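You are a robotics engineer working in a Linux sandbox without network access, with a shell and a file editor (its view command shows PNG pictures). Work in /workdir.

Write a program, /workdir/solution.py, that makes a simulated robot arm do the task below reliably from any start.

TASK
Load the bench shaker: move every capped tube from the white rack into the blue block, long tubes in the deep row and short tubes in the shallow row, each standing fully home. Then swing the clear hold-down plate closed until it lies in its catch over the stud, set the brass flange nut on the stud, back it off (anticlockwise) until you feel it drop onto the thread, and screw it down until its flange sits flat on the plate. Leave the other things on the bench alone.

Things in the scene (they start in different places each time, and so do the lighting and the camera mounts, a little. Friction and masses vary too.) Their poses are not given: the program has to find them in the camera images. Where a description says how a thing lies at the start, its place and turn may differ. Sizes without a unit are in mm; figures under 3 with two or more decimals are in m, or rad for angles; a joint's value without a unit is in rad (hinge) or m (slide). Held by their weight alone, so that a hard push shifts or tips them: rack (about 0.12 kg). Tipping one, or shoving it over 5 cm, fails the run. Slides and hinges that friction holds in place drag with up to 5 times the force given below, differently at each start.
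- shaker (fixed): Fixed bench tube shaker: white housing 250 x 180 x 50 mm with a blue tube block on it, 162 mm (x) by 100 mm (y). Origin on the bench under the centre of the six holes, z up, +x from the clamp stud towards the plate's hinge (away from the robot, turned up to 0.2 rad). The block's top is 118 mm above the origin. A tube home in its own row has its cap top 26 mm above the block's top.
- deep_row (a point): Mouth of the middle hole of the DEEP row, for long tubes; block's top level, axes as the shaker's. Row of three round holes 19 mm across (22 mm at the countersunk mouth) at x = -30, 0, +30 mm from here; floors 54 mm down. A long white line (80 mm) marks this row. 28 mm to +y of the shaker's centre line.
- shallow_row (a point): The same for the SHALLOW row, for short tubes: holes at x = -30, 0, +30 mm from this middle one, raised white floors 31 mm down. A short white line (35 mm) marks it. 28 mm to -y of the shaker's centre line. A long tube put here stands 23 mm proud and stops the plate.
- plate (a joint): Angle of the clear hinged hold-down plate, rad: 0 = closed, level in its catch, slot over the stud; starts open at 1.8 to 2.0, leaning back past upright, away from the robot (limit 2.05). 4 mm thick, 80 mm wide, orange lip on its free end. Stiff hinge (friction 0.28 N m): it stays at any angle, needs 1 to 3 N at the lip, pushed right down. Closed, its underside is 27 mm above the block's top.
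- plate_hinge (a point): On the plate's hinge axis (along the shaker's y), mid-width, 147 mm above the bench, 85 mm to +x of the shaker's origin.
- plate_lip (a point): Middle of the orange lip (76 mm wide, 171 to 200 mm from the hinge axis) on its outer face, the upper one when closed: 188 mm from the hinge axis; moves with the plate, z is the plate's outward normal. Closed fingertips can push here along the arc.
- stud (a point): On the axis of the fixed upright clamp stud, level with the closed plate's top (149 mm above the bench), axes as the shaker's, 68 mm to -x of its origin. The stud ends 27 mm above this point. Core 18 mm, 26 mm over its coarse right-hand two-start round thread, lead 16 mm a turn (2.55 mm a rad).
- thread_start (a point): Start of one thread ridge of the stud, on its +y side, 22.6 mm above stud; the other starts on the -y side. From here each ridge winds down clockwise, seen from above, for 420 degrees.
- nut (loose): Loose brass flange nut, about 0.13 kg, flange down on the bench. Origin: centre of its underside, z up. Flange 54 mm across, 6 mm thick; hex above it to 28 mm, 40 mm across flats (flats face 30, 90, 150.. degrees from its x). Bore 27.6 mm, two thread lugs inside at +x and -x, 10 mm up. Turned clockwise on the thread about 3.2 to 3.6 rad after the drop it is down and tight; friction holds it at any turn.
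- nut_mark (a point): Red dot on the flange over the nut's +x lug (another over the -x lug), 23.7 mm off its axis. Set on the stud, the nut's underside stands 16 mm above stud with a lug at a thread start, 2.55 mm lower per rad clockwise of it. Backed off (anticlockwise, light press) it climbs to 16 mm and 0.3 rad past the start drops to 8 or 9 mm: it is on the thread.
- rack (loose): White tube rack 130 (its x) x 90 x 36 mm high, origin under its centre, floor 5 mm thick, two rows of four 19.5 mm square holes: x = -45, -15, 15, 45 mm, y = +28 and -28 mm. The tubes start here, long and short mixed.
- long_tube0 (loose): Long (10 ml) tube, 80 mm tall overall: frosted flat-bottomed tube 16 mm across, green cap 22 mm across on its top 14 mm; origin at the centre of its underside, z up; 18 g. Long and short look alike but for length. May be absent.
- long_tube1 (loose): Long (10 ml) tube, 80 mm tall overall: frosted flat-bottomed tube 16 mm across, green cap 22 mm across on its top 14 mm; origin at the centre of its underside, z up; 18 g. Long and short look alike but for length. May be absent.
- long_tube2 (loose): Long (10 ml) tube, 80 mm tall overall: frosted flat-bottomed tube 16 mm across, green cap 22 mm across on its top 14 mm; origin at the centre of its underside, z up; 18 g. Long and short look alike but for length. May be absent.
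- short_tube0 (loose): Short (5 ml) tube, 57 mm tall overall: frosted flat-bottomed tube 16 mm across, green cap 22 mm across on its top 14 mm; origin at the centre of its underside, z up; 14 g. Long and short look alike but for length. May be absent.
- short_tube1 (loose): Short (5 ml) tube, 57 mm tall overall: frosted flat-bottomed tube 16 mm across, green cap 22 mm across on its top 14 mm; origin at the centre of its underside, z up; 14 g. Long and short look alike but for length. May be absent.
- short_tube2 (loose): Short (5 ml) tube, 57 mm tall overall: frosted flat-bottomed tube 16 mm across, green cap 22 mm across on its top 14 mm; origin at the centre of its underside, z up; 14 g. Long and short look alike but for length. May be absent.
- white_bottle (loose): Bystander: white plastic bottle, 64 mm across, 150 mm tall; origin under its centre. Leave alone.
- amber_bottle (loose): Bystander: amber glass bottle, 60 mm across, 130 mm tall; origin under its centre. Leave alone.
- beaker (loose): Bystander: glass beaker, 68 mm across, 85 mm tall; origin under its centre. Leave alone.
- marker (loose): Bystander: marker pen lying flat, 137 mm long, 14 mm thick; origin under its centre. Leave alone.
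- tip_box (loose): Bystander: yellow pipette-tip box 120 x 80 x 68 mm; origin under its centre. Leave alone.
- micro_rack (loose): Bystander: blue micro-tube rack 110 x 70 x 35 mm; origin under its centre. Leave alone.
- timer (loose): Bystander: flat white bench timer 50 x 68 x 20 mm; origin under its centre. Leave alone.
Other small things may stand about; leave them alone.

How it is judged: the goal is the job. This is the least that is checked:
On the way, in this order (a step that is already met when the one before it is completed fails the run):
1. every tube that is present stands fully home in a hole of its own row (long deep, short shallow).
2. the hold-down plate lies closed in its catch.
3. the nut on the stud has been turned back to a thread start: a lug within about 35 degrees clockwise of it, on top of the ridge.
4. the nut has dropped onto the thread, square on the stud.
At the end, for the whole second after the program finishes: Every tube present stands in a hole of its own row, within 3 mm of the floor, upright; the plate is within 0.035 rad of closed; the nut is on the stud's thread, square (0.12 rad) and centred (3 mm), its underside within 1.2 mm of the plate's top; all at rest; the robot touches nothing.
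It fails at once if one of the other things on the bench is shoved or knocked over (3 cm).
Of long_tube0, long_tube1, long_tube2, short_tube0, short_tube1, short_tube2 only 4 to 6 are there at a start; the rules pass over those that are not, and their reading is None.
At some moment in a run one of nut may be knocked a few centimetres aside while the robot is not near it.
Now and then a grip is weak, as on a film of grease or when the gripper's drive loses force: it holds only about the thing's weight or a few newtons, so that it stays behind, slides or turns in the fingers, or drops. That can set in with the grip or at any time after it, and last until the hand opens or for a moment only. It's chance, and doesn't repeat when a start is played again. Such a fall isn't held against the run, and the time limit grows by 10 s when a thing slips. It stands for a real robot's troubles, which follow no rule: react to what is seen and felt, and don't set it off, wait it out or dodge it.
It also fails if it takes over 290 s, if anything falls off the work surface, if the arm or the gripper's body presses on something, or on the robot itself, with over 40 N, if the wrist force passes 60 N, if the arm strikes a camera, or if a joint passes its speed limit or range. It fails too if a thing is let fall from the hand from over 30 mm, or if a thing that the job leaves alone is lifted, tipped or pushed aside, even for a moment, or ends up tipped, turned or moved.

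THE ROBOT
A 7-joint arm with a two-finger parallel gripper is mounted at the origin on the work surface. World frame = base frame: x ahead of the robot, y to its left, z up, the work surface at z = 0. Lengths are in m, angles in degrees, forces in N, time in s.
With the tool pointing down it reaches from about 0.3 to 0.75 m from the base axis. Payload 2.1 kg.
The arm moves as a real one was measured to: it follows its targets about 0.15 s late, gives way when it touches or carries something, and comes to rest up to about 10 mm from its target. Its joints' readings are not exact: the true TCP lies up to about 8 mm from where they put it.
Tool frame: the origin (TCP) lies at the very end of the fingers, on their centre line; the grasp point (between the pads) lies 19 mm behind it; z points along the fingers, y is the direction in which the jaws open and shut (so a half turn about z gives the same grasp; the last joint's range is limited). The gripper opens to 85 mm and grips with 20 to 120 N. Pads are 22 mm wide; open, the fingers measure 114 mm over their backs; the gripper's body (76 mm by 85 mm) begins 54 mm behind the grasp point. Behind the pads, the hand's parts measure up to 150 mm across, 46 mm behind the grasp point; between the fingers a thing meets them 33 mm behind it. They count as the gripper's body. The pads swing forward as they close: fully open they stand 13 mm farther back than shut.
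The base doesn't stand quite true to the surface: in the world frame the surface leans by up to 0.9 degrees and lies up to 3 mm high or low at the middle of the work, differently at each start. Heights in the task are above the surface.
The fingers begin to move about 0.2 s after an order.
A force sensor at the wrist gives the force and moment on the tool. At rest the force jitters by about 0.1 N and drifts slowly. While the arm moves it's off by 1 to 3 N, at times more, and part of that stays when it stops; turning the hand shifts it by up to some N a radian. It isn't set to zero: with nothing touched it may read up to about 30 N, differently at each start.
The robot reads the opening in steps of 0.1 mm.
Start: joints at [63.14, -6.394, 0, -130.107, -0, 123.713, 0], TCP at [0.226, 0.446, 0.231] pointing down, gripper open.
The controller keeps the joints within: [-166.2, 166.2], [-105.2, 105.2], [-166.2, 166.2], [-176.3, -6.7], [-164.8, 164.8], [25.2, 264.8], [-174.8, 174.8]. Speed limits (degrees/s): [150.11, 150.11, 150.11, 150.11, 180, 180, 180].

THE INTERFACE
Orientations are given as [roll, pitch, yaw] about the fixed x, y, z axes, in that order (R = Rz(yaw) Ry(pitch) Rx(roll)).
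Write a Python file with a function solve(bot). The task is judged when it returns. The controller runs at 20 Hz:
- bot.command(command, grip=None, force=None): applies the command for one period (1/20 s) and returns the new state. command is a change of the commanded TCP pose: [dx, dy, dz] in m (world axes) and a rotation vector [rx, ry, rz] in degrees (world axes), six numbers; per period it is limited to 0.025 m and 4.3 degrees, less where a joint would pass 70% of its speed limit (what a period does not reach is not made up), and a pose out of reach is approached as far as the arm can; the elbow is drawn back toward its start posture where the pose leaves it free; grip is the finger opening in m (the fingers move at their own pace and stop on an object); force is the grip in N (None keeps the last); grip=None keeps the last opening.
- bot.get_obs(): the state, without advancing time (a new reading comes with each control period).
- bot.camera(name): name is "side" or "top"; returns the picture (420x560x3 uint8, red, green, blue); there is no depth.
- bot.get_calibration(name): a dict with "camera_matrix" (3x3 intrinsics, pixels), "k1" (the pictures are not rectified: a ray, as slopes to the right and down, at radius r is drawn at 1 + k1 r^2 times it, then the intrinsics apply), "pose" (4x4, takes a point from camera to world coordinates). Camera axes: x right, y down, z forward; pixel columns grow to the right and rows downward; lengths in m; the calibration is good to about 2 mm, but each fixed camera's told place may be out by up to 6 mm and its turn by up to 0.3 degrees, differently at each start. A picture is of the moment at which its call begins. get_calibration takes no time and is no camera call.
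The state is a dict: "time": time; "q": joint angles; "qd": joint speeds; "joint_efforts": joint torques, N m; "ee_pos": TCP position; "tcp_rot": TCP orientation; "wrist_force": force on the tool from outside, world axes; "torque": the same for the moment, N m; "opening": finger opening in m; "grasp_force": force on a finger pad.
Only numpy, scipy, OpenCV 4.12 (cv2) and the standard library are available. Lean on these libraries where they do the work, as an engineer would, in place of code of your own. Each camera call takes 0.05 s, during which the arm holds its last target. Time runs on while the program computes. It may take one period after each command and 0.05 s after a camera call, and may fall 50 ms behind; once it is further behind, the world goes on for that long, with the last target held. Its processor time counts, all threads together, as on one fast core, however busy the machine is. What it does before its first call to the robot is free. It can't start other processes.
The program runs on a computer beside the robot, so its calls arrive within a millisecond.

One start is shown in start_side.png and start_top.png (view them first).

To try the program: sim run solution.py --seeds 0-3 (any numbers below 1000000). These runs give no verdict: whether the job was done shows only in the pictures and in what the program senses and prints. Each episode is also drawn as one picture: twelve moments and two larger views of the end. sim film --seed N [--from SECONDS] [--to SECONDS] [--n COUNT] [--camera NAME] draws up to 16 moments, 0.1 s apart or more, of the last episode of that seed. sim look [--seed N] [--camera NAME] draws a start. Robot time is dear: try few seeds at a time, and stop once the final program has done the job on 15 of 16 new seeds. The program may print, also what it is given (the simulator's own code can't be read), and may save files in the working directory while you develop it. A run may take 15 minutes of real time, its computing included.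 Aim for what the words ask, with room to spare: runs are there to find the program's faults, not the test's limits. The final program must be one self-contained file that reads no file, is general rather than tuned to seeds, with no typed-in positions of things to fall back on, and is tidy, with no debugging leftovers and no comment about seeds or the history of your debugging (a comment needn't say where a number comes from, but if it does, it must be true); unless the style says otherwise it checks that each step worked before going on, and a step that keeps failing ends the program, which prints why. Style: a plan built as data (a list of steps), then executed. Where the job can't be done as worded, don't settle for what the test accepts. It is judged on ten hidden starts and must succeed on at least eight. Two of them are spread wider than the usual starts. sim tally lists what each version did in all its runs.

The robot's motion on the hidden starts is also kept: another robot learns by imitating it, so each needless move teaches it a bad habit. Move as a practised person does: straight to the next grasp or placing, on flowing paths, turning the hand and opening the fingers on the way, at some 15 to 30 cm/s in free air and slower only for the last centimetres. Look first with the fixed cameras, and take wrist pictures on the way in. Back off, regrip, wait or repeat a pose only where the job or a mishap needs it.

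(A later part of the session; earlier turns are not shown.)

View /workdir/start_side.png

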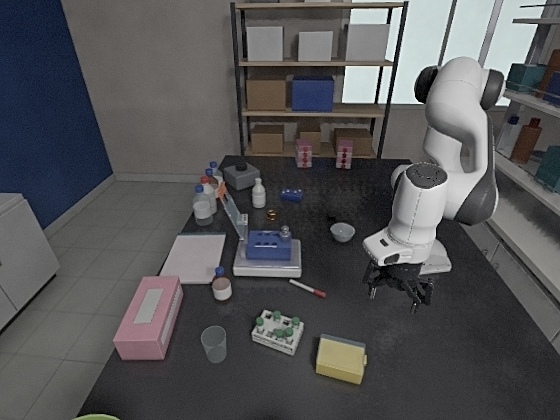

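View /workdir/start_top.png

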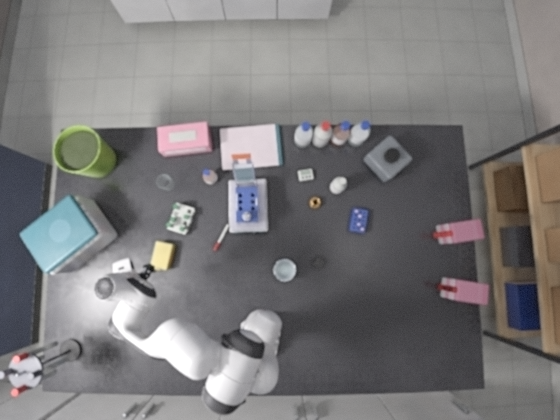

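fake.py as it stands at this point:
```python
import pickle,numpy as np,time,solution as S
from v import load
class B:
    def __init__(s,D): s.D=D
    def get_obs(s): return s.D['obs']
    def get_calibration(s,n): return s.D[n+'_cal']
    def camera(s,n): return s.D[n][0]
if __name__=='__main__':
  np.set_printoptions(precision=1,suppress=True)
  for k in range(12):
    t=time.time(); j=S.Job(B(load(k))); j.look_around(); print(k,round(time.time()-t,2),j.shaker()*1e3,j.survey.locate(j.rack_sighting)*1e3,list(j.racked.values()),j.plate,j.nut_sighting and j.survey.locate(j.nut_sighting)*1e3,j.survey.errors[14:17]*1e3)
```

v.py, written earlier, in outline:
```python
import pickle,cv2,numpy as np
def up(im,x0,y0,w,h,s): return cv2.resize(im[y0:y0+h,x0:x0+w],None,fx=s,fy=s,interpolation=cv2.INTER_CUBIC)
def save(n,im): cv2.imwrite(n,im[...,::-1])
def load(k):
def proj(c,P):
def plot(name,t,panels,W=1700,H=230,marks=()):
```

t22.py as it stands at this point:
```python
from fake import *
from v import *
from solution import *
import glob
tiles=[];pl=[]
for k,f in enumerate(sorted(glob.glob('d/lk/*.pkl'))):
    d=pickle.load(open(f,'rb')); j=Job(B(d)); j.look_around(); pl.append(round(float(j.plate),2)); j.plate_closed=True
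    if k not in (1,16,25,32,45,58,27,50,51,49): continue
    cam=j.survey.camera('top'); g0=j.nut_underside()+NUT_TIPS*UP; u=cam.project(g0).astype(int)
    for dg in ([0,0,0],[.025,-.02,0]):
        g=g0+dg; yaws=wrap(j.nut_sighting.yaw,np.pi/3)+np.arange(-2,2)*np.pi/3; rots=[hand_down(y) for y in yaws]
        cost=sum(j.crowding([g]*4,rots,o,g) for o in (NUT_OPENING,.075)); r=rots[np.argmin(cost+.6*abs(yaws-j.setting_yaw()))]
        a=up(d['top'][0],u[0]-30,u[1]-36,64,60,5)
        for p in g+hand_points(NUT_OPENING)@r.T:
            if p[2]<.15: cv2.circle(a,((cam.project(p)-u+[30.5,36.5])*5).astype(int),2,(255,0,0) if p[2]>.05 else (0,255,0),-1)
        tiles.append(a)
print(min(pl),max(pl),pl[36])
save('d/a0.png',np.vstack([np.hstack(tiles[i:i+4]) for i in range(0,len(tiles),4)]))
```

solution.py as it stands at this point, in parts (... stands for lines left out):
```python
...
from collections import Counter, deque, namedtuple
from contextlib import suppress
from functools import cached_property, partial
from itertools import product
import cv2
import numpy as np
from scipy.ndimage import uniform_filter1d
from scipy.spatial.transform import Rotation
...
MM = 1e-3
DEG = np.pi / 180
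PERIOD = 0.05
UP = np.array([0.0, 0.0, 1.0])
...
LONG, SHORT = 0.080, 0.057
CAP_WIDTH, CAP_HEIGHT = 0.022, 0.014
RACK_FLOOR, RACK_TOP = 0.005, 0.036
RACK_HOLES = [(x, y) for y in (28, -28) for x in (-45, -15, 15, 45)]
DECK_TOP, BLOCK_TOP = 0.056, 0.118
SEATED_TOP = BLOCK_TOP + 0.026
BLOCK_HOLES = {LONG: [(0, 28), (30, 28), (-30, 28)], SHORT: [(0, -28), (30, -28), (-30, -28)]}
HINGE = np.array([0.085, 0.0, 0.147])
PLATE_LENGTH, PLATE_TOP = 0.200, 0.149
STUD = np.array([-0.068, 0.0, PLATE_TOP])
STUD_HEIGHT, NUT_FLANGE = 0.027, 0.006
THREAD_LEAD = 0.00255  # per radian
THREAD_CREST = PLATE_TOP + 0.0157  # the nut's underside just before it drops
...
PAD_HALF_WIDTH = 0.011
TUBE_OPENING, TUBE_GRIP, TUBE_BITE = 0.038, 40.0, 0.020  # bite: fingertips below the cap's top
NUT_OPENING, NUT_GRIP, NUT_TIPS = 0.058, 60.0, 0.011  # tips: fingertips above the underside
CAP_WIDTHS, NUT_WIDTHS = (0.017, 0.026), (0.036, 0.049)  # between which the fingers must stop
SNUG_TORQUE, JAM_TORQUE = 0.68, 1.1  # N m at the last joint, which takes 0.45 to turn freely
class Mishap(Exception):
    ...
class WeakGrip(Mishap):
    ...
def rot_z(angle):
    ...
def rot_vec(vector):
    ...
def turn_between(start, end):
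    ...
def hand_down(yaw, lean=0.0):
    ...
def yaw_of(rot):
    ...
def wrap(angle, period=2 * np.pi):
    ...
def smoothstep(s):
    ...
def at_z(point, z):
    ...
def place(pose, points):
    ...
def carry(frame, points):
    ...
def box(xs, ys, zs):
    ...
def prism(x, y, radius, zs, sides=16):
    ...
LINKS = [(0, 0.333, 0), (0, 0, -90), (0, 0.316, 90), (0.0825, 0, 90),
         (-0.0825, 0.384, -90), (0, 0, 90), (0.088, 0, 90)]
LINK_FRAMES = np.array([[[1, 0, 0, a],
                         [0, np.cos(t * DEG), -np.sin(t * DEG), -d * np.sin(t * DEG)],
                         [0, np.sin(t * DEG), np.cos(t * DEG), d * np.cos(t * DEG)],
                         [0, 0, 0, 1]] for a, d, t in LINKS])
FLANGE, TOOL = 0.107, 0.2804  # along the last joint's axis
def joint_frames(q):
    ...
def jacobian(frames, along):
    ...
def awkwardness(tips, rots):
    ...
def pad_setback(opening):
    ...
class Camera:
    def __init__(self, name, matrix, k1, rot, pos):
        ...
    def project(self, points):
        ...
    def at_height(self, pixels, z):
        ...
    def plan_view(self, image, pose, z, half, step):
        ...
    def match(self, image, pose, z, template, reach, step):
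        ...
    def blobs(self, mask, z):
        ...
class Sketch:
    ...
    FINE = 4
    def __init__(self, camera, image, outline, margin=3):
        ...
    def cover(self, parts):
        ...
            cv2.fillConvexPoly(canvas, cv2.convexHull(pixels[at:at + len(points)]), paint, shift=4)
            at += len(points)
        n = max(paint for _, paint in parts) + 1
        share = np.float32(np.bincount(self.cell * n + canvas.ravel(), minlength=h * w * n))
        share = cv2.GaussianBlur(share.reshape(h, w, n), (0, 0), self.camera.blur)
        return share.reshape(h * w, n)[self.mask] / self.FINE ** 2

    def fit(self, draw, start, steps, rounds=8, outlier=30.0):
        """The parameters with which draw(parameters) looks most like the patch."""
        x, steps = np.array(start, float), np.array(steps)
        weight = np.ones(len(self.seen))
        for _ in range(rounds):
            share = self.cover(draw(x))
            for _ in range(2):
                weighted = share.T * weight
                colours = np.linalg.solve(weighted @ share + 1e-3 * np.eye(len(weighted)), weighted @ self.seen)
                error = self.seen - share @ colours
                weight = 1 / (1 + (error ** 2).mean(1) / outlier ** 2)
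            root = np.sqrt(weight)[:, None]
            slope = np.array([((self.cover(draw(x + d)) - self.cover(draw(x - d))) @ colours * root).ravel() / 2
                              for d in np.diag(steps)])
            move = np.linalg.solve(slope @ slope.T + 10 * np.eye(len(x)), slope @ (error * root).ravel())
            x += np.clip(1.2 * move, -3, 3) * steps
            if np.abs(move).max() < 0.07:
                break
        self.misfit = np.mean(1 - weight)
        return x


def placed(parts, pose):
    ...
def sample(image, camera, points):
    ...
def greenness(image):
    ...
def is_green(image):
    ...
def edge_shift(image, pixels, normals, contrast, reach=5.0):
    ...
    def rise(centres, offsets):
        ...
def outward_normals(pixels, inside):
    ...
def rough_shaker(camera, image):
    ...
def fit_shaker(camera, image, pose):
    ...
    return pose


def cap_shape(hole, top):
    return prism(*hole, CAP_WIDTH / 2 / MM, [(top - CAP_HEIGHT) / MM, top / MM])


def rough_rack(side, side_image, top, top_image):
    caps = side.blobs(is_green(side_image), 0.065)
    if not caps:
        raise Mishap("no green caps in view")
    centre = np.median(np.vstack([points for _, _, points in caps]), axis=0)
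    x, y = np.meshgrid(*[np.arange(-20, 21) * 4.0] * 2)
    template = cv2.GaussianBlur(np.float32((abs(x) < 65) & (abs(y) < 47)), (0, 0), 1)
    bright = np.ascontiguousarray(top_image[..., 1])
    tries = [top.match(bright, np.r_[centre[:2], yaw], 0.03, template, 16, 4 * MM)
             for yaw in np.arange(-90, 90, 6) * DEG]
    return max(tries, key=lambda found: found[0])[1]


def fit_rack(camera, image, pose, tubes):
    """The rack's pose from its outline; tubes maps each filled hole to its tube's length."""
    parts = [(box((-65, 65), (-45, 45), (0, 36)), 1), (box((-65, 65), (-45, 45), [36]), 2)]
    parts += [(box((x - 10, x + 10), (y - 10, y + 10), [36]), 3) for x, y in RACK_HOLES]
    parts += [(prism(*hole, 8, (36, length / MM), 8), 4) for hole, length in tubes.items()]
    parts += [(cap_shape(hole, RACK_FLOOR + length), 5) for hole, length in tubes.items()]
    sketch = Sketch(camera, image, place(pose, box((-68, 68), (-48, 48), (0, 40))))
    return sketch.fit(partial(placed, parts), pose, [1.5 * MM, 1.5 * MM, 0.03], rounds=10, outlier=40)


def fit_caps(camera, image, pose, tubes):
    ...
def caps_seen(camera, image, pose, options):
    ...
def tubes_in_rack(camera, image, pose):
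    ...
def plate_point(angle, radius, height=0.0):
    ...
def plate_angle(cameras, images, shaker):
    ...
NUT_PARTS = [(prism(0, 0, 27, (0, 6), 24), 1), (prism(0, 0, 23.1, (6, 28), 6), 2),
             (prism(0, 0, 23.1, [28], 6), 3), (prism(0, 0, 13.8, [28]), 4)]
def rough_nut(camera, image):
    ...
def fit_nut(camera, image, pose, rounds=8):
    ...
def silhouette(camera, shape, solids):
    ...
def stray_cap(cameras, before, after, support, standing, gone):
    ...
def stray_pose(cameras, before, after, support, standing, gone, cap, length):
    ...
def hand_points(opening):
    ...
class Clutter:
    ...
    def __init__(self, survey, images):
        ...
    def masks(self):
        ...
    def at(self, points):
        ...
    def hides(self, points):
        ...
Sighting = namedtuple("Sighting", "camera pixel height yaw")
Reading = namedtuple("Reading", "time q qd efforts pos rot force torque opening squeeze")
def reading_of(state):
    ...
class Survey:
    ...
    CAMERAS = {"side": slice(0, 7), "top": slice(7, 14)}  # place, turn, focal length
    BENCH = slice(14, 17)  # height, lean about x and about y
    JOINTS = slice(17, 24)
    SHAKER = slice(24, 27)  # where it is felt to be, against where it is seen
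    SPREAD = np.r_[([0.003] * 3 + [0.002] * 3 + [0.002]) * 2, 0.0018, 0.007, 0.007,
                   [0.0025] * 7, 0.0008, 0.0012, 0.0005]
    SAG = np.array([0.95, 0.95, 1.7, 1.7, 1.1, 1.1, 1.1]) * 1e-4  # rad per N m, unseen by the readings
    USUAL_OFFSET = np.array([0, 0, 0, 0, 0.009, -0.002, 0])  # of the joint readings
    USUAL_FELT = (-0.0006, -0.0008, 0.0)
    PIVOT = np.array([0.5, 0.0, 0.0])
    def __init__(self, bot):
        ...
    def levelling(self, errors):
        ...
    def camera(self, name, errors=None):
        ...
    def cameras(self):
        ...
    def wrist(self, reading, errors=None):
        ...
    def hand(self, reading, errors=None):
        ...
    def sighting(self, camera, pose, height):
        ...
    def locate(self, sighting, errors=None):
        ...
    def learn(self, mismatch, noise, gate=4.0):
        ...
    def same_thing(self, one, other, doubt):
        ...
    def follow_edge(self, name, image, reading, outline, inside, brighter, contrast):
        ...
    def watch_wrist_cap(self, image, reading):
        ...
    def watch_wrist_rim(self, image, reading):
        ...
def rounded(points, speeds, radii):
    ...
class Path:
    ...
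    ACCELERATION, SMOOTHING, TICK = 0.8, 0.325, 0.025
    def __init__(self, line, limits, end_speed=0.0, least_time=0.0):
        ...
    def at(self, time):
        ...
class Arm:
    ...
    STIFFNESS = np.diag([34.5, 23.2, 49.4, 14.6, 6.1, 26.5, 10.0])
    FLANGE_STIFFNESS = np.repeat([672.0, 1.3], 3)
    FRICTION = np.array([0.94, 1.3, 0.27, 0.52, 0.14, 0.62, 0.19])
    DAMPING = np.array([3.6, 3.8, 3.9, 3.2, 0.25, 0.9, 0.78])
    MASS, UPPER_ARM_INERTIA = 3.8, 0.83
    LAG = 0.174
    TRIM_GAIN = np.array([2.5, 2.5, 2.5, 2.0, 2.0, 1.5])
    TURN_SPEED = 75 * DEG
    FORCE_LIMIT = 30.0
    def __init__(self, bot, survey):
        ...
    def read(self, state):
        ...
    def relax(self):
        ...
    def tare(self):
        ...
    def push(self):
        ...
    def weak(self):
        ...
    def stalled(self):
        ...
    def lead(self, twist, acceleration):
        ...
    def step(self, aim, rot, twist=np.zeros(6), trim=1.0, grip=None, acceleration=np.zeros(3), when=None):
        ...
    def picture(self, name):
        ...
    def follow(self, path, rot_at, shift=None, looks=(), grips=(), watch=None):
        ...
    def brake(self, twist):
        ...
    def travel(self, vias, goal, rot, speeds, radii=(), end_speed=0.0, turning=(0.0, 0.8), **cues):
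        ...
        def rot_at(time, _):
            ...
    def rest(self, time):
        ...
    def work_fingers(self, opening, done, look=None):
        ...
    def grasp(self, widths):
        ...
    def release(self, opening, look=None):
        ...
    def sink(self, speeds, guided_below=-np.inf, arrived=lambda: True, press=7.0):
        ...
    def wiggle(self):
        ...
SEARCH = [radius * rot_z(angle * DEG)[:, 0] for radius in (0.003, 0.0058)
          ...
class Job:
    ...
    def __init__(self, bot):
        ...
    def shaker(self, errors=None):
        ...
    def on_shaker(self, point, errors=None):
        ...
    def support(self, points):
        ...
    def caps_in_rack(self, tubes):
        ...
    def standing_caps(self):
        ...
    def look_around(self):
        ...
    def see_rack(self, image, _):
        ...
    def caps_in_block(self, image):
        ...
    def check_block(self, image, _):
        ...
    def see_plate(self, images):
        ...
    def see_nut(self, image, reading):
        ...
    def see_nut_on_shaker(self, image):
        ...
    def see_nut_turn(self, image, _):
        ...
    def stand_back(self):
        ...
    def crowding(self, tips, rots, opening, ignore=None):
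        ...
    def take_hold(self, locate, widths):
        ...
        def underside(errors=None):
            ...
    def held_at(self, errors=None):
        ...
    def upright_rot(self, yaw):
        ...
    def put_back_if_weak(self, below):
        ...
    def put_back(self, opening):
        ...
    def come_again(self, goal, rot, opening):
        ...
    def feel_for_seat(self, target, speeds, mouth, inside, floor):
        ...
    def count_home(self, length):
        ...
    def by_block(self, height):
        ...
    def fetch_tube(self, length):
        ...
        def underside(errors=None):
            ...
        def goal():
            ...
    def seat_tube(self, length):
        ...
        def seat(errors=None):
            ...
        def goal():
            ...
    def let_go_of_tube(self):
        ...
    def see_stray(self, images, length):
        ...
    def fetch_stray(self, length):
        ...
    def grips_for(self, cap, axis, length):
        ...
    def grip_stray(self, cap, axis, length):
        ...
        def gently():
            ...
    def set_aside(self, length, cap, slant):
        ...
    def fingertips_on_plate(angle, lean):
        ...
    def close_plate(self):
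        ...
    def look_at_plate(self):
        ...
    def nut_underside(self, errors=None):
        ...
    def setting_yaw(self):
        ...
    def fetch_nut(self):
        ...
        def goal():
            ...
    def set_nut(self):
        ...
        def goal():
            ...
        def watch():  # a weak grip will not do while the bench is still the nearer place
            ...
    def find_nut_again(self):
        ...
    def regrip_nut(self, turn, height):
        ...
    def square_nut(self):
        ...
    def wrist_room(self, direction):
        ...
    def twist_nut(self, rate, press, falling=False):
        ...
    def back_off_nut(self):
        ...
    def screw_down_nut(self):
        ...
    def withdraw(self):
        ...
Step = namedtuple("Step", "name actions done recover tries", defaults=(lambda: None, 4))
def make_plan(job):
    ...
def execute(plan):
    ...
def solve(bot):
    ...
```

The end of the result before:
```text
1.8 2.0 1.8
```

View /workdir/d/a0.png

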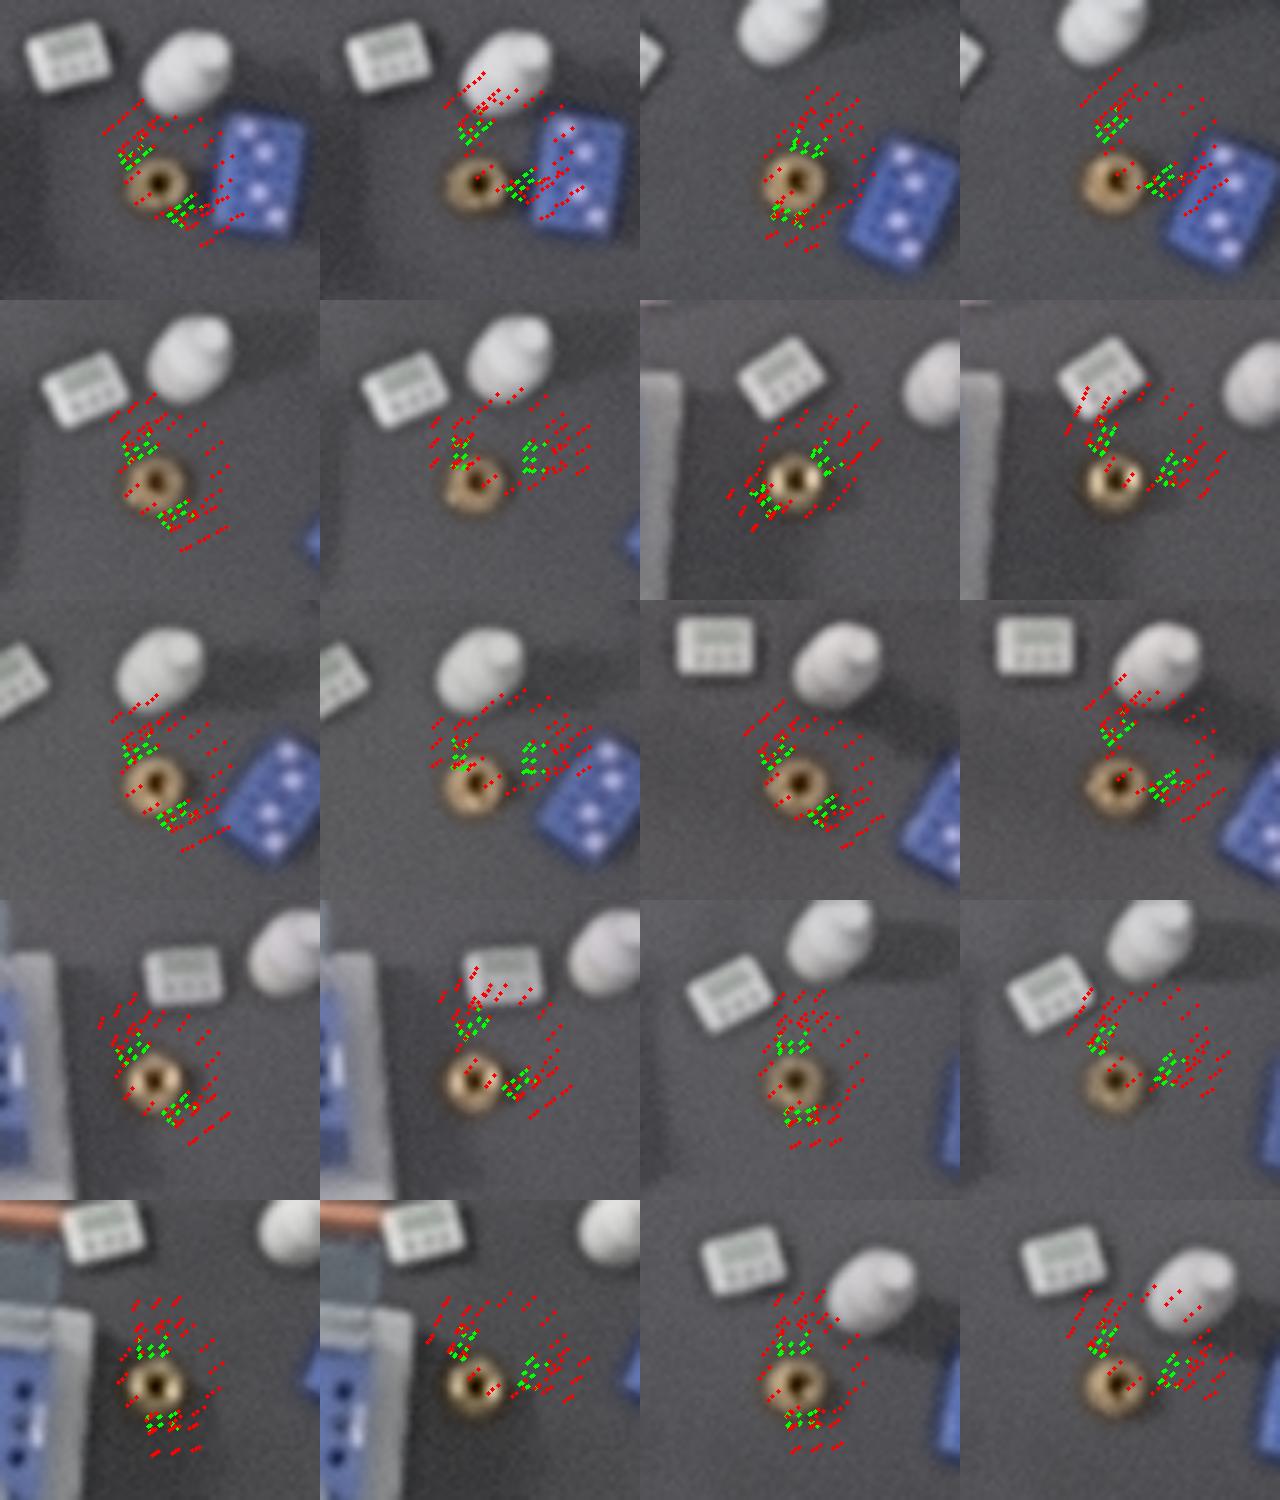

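```bash
cd /workdir && awk 'length>120' solution.py; grep -n -i -E "seed|debug|todo|open\(" solution.py; md5sum solution.py; sim run solution.py --seeds 400-403 | grep -v "printed:"
```

```text
5ea08500c9852f14ae858aea71e8c9bc  solution.py
seed 400: ran (67.78 s, 0.07 s of it while the program computed)
  peaks (forces smoothed over 0.04 s; joint_speed as a share of its limit): {'wrist_N': 14.46, 'joint_speed': 0.42}
    move long tube 3: the grip is weak
    The shaker is loaded and clamped.
seed 401: ran (65.48 s, 0.07 s of it while the program computed)
  peaks (forces smoothed over 0.04 s; joint_speed as a share of its limit): {'wrist_N': 14.98, 'joint_speed': 0.42}
    move long tube 2: the grip is weak
    The shaker is loaded and clamped.
seed 402: ran (72.85 s, 0.1 s of it while the program computed)
  peaks (forces smoothed over 0.04 s; joint_speed as a share of its limit): {'wrist_N': 14.76, 'joint_speed': 0.42}
    move long tube 3: the grip is weak
    The shaker is loaded and clamped.
seed 403: ran (66.83 s, 0.07 s of it while the program computed)
  peaks (forces smoothed over 0.04 s; joint_speed as a share of its limit): {'wrist_N': 14.23, 'joint_speed': 0.42}
    move long tube 1: the grip is weak
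    The shaker is loaded and clamped.
seed 400 drawn, picture: /workdir/pics/film_143_400.png
seed 401 drawn, picture: /workdir/pics/film_143_401.png
seed 402 drawn, picture: /workdir/pics/film_143_402.png
seed 403 drawn, picture: /workdir/pics/film_143_403.png
4 run
```

```bash
cd /workdir && sim run solution.py --seeds 404-409 | grep -v -E "printed:|drawn"
```

```text
seed 404: ran (55.32 s, 0.07 s of it while the program computed)
  peaks (forces smoothed over 0.04 s; joint_speed as a share of its limit): {'wrist_N': 14.73, 'joint_speed': 0.42}
    move short tube 1: the grip is weak
    The shaker is loaded and clamped.
seed 405: ran (77.17 s, 0.07 s of it while the program computed)
  peaks (forces smoothed over 0.04 s; joint_speed as a share of its limit): {'wrist_N': 15.31, 'joint_speed': 0.45}
    The shaker is loaded and clamped.
seed 406: ran (73.27 s, 0.07 s of it while the program computed)
  peaks (forces smoothed over 0.04 s; joint_speed as a share of its limit): {'wrist_N': 15.2, 'joint_speed': 0.42}
    move long tube 1: the grip is weak
    The shaker is loaded and clamped.
seed 407: ran (51.23 s, 0.07 s of it while the program computed)
  peaks (forces smoothed over 0.04 s; joint_speed as a share of its limit): {'wrist_N': 15.04, 'joint_speed': 0.46}
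    The shaker is loaded and clamped.
seed 408: ran (58.23 s, 0.07 s of it while the program computed)
  peaks (forces smoothed over 0.04 s; joint_speed as a share of its limit): {'wrist_N': 14.64, 'joint_speed': 0.42}
    The shaker is loaded and clamped.
seed 409: ran (70.76 s, 0.06 s of it while the program computed)
  peaks (forces smoothed over 0.04 s; joint_speed as a share of its limit): {'wrist_N': 13.97, 'joint_speed': 0.42}
    move short tube 1: the grip is weak
    The shaker is loaded and clamped.
6 run
```

```bash
cd /workdir && sim run solution.py --seeds 410-415 | grep -v -E "printed:|drawn"; sim tally | tail -22
```

```text
seed 410: ran (1.7 s)
  peaks (forces smoothed over 0.04 s; joint_speed as a share of its limit): {'wrist_N': 0.03, 'joint_speed': 0.0}
    find the things: cannot make out the tubes in the rack
    find the things: cannot make out the tubes in the rack
    find the things: cannot make out the tubes in the rack
    find the things: cannot make out the tubes in the rack
    Giving up: could not find the things in 4 tries.
seed 411: ran (50.73 s, 0.12 s of it while the program computed)
  peaks (forces smoothed over 0.04 s; joint_speed as a share of its limit): {'wrist_N': 13.93, 'joint_speed': 0.42}
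    The shaker is loaded and clamped.
seed 412: ran (68.83 s, 0.07 s of it while the program computed)
  peaks (forces smoothed over 0.04 s; joint_speed as a share of its limit): {'wrist_N': 14.86, 'joint_speed': 0.42}
    The shaker is loaded and clamped.
seed 413: ran (73.96 s, 0.06 s of it while the program computed)
  peaks (forces smoothed over 0.04 s; joint_speed as a share of its limit): {'wrist_N': 14.47, 'joint_speed': 0.42}
    The shaker is loaded and clamped.
seed 414: ran (61.73 s, 0.08 s of it while the program computed)
  peaks (forces smoothed over 0.04 s; joint_speed as a share of its limit): {'wrist_N': 15.33, 'joint_speed': 0.42}
    move short tube 2: the grip is weak
    The shaker is loaded and clamped.
seed 415: ran (50.65 s, 0.05 s of it while the program computed)
  peaks (forces smoothed over 0.04 s; joint_speed as a share of its limit): {'wrist_N': 14.02, 'joint_speed': 0.42}
    The shaker is loaded and clamped.
6 run
versions 1-19: 58 runs
version 20, e7.py: 1 runs, on seeds 9; peak wrist force 10 N, highest fall 16 mm, largest shift of a thing to be left alone 0 mm
version 21, e7.py: 1 runs, on seeds 7; peak wrist force 15 N, highest fall 12 mm, largest shift of a thing to be left alone 0 mm
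version 22, e8.py: 1 runs, on seeds 4; peak wrist force 15 N, highest fall 4 mm, largest shift of a thing to be left alone 0 mm
version 23, e8.py: 1 runs, on seeds 4; peak wrist force 15 N, highest fall 4 mm, largest shift of a thing to be left alone 0 mm
version 24, e8.py: 1 runs, on seeds 4; peak wrist force 41 N, highest fall 0 mm, largest shift of a thing to be left alone 0 mm
version 25, e8.py: 1 runs, on seeds 4; peak wrist force 15 N, highest fall 0 mm, largest shift of a thing to be left alone 0 mm
version 26, e8.py: 1 runs, on seeds 8; peak wrist force 15 N, highest fall 0 mm, largest shift of a thing to be left alone 0 mm
version 27, dev.py: 4 runs, on seeds 100-103; peak wrist force 16 N, highest fall 1 mm, largest shift of a thing to be left alone 1 mm
version 28, solution.py: 9 runs, on seeds 101,200-207; peak wrist force 15 N, highest fall 1 mm, largest shift of a thing to be left alone 3 mm
version 29, dev.py: 1 runs, on seeds 205; peak wrist force 15 N, highest fall 0 mm, largest shift of a thing to be left alone 0 mm
version 30, e9.py: 60 runs, on seeds 300-359; peak wrist force 0 N, highest fall 0 mm, largest shift of a thing to be left alone 0 mm
version 31, solution.py as it stands: 16 runs, on seeds 400-415; peak wrist force 15 N, highest fall 1 mm, largest shift of a thing to be left alone 5 mm
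```

```bash
cd /workdir && rm -rf d/lk2; mv d/lk d/lk2; mkdir d/lk; sim run e9.py --seeds 410 | tail -1; mv d/lk/* d/s410.pkl; rmdir d/lk; mv d/lk2 d/lk; python3 - <<'E'
from fake import *
from v import *
from solution import *
d=pickle.load(open('d/s410.pkl','rb')); j=Job(B(d)); side,top=j.survey.cameras(); si,ti=np.float32(d['side'][0]),np.float32(d['top'][0])
for c,a,p in side.blobs(is_green(si),.065): print(c.round(3),round(a*1e6))
r0=rough_rack(side,si,top,ti); r=fit_rack(side,si,r0,{}); print(r0,r,tubes_in_rack(side,si,r))
a,b=d['side'][0].copy(),d['top'][0].copy()
for im,c in((a,side),(b,top)):
    cv2.polylines(im,[np.int32(c.project(place(r0,box((-65,65),(-45,45),[36])[[0,1,3,2]])))],True,(255,0,0))
save('d/a0.png',np.hstack([up(a,130,150,300,270,3),up(b,80,100,300,270,3)]))
E
```

View /workdir/d/a0.png

```text
1 run
[0.376 0.288 0.065] 352
[0.434 0.308 0.065] 433
[0.461 0.319 0.065] 434
[0.359 0.36  0.065] 279
[0.387 0.37  0.065] 293
[0.40932317 0.35418207 0.31415927] [0.40733153 0.35409557 0.3378526 ] {(-15, 28): 0.08, (-45, 28): 0.08, (45, -28): 0.08, (15, -28): 0.08, (-45, -28): 0.08}
```

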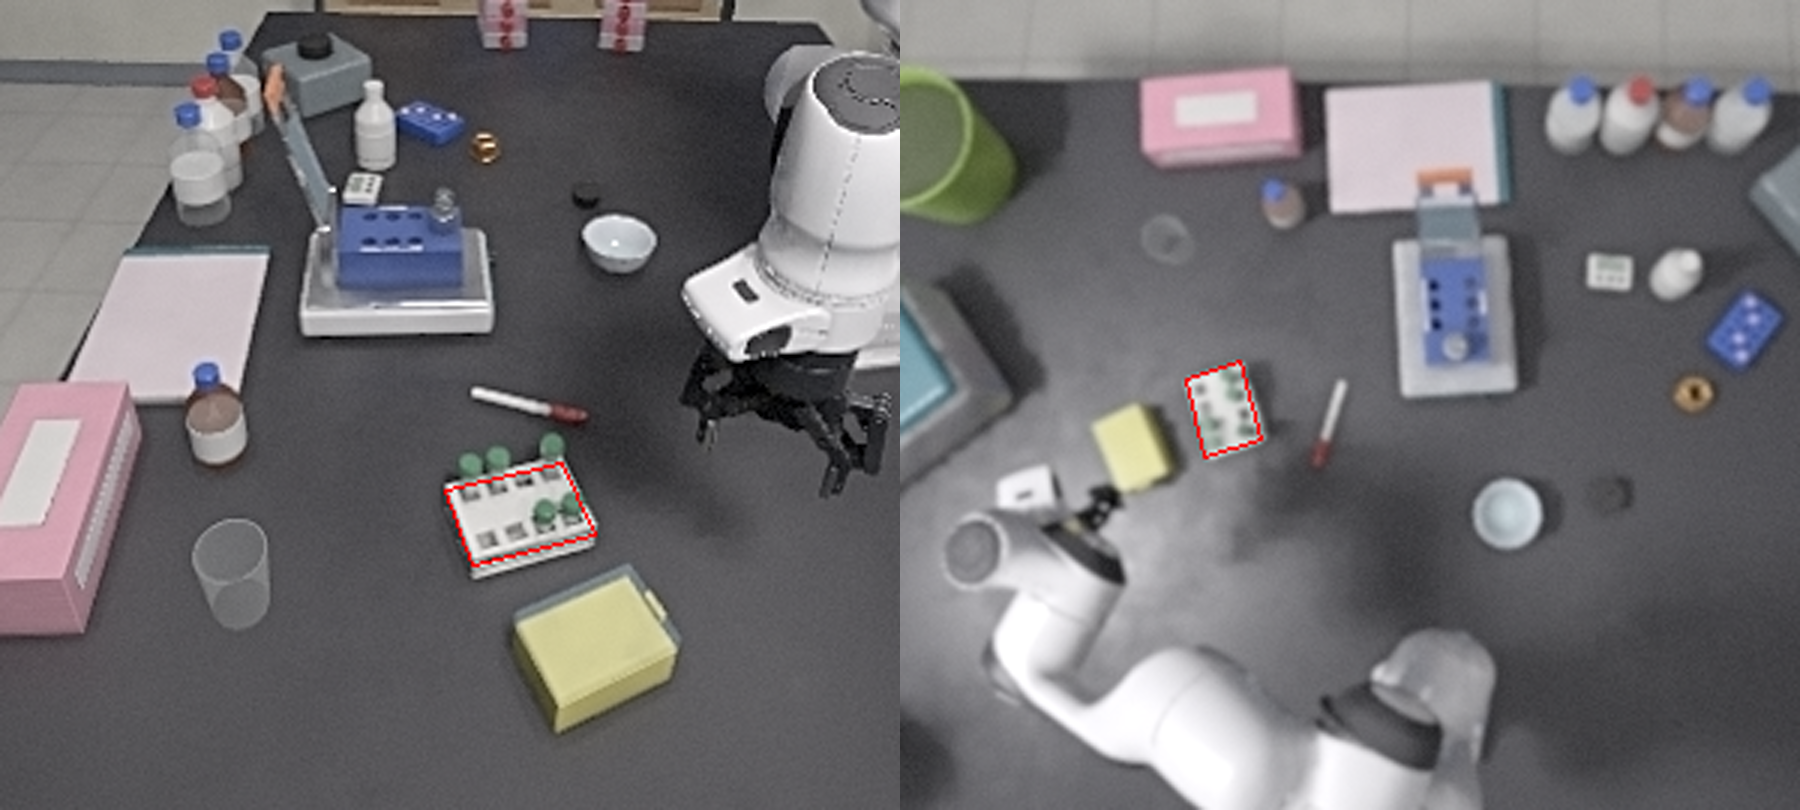

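```bash
cd /workdir && cp solution.py sol_v3.py && python3 - <<'E'
s=open('solution.py').read()
def rep(a,b,n=1):
    global s
    assert s.count(a)==n,(a,s.count(a)); s=s.replace(a,b)
rep('''    def fit(self, draw, start''','''    def best(self, draw, candidates):
        """The one of the candidate parameters with which draw(parameters) looks most like the patch."""
        def residue(x):
            share = self.cover(draw(x))
            colours = np.linalg.solve(share.T @ share + 1e-3 * np.eye(share.shape[1]), share.T @ self.seen)
            return np.abs(self.seen - share @ colours).sum()

        return min(candidates, key=residue)

    def fit(self, draw, start''')
rep('''    return max(tries, key=lambda found: found[0])[1]
''','''    pose = max(tries, key=lambda found: found[0])[1]
    sketch = Sketch(side, side_image, place(pose, box((-80, 80), (-62, 62), (0, 40))))
    shifts = product(np.arange(-2, 3) * 5 * MM, np.arange(-4, 5) * 5 * MM, [0])  # the two cameras may disagree
    return sketch.best(partial(placed, RACK_PARTS), [pose + shift for shift in shifts])
''')
rep('''    parts = [(box((-65, 65), (-45, 45), (0, 36)), 1), (box((-65, 65), (-45, 45), [36]), 2)]
    parts += [(box((x - 10, x + 10), (y - 10, y + 10), [36]), 3) for x, y in RACK_HOLES]
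    parts += [(prism(*hole, 8''','''    parts = RACK_PARTS + [(prism(*hole, 8''')
rep('''def rough_rack(''','''RACK_PARTS = [(box((-65, 65), (-45, 45), (0, 36)), 1), (box((-65, 65), (-45, 45), [36]), 2),
              *((box((x - 10, x + 10), (y - 10, y + 10), [36]), 3) for x, y in RACK_HOLES)]


def rough_rack(''')
open('solution.py','w').write(s)
E
cat > t23.py <<'E'
from fake import *
from v import *
import solution as S, sol_v3 as O, glob, time
fs=sorted(glob.glob('d/lk/*.pkl'))+[f'd/start{i}.pkl' for i in range(12)]+['d/s410.pkl']
rng=np.random.default_rng(0); bad={'old':0,'new':0}; n=0
for f in fs:
    d=pickle.load(open(f,'rb')); r={}
    for name,M in(('old',O),('new',S)):
        j=M.Job(B(d)); t=time.process_time()
        try: j.look_around(); r[name]=(j.racked,j.survey.locate(j.rack_sighting),time.process_time()-t)
        except M.Mishap as m: r[name]=(None,np.zeros(3),0)
    g=(r['old'][1]-r['new'][1])*1e3
    if r['old'][0]!=r['new'][0] or np.abs(g[:2]).max()>.6 or abs(g[2])>25: print(f,g.round(1),r['old'][0],r['new'][0])
    # extra camera error, applied after the first fit, as a stress test
    for k in range(3):
        sh=np.r_[rng.uniform(-.009,.009,2),0]; n+=1
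        for name,M in(('old',O),('new',S)):
            jj=M.Job(B(d)); jj.survey.errors=j.survey.errors.copy(); side,top=jj.survey.cameras(); top.pos=top.pos+sh
            si,ti=np.float32(d['side'][0]),np.float32(d['top'][0])
            p=M.fit_rack(side,si,M.rough_rack(side,si,top,ti),{})
            if M.tubes_in_rack(side,si,p)!=r['new'][0]: bad[name]+=1; name=='new' and print('   miss',f,sh)
print(bad,n,r['old'][2],r['new'][2])
E
python3 t23.py
```

```bash
cd /workdir && cat > df.py <<'E'
import cv2,numpy as np,sys,subprocess
tiles=[]
for s in sys.argv[1:]:
    p=subprocess.run(f'sim film --seed {s} --n 2 --camera side',shell=True,capture_output=True,text=True).stdout.split()[-1]
    im=cv2.imread(p).astype(int); h,w=im.shape[:2]; a,b=im[:,:w//2],im[:,w//2:]
    k=a.shape[1]/600; d=np.clip((b-a)*2+128,0,255).astype('u1')[int(170*k):int(440*k),int(130*k):int(430*k)]
    d=cv2.resize(d,(400,360)); cv2.putText(d,s,(2,14),0,.5,(0,0,255)); tiles.append(d)
while len(tiles)%4: tiles.append(tiles[0]*0)
cv2.imwrite('d/a1.png',np.vstack([np.hstack(tiles[i:i+4]) for i in range(0,len(tiles),4)]))
E
python3 df.py 400 401 402 403 404 405 406 407 408 409 411 412 413 414 415
```

View /workdir/d/a1.png

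```text
d/s410.pkl [-409.2 -341.3 -339.1] None {(45, -28): 0.08, (15, -28): 0.08, (-45, -28): 0.08, (-45, 28): 0.057, (-15, 28): 0.057}
{'old': 5, 'new': 0} 219 0 0.22113799999999628
```

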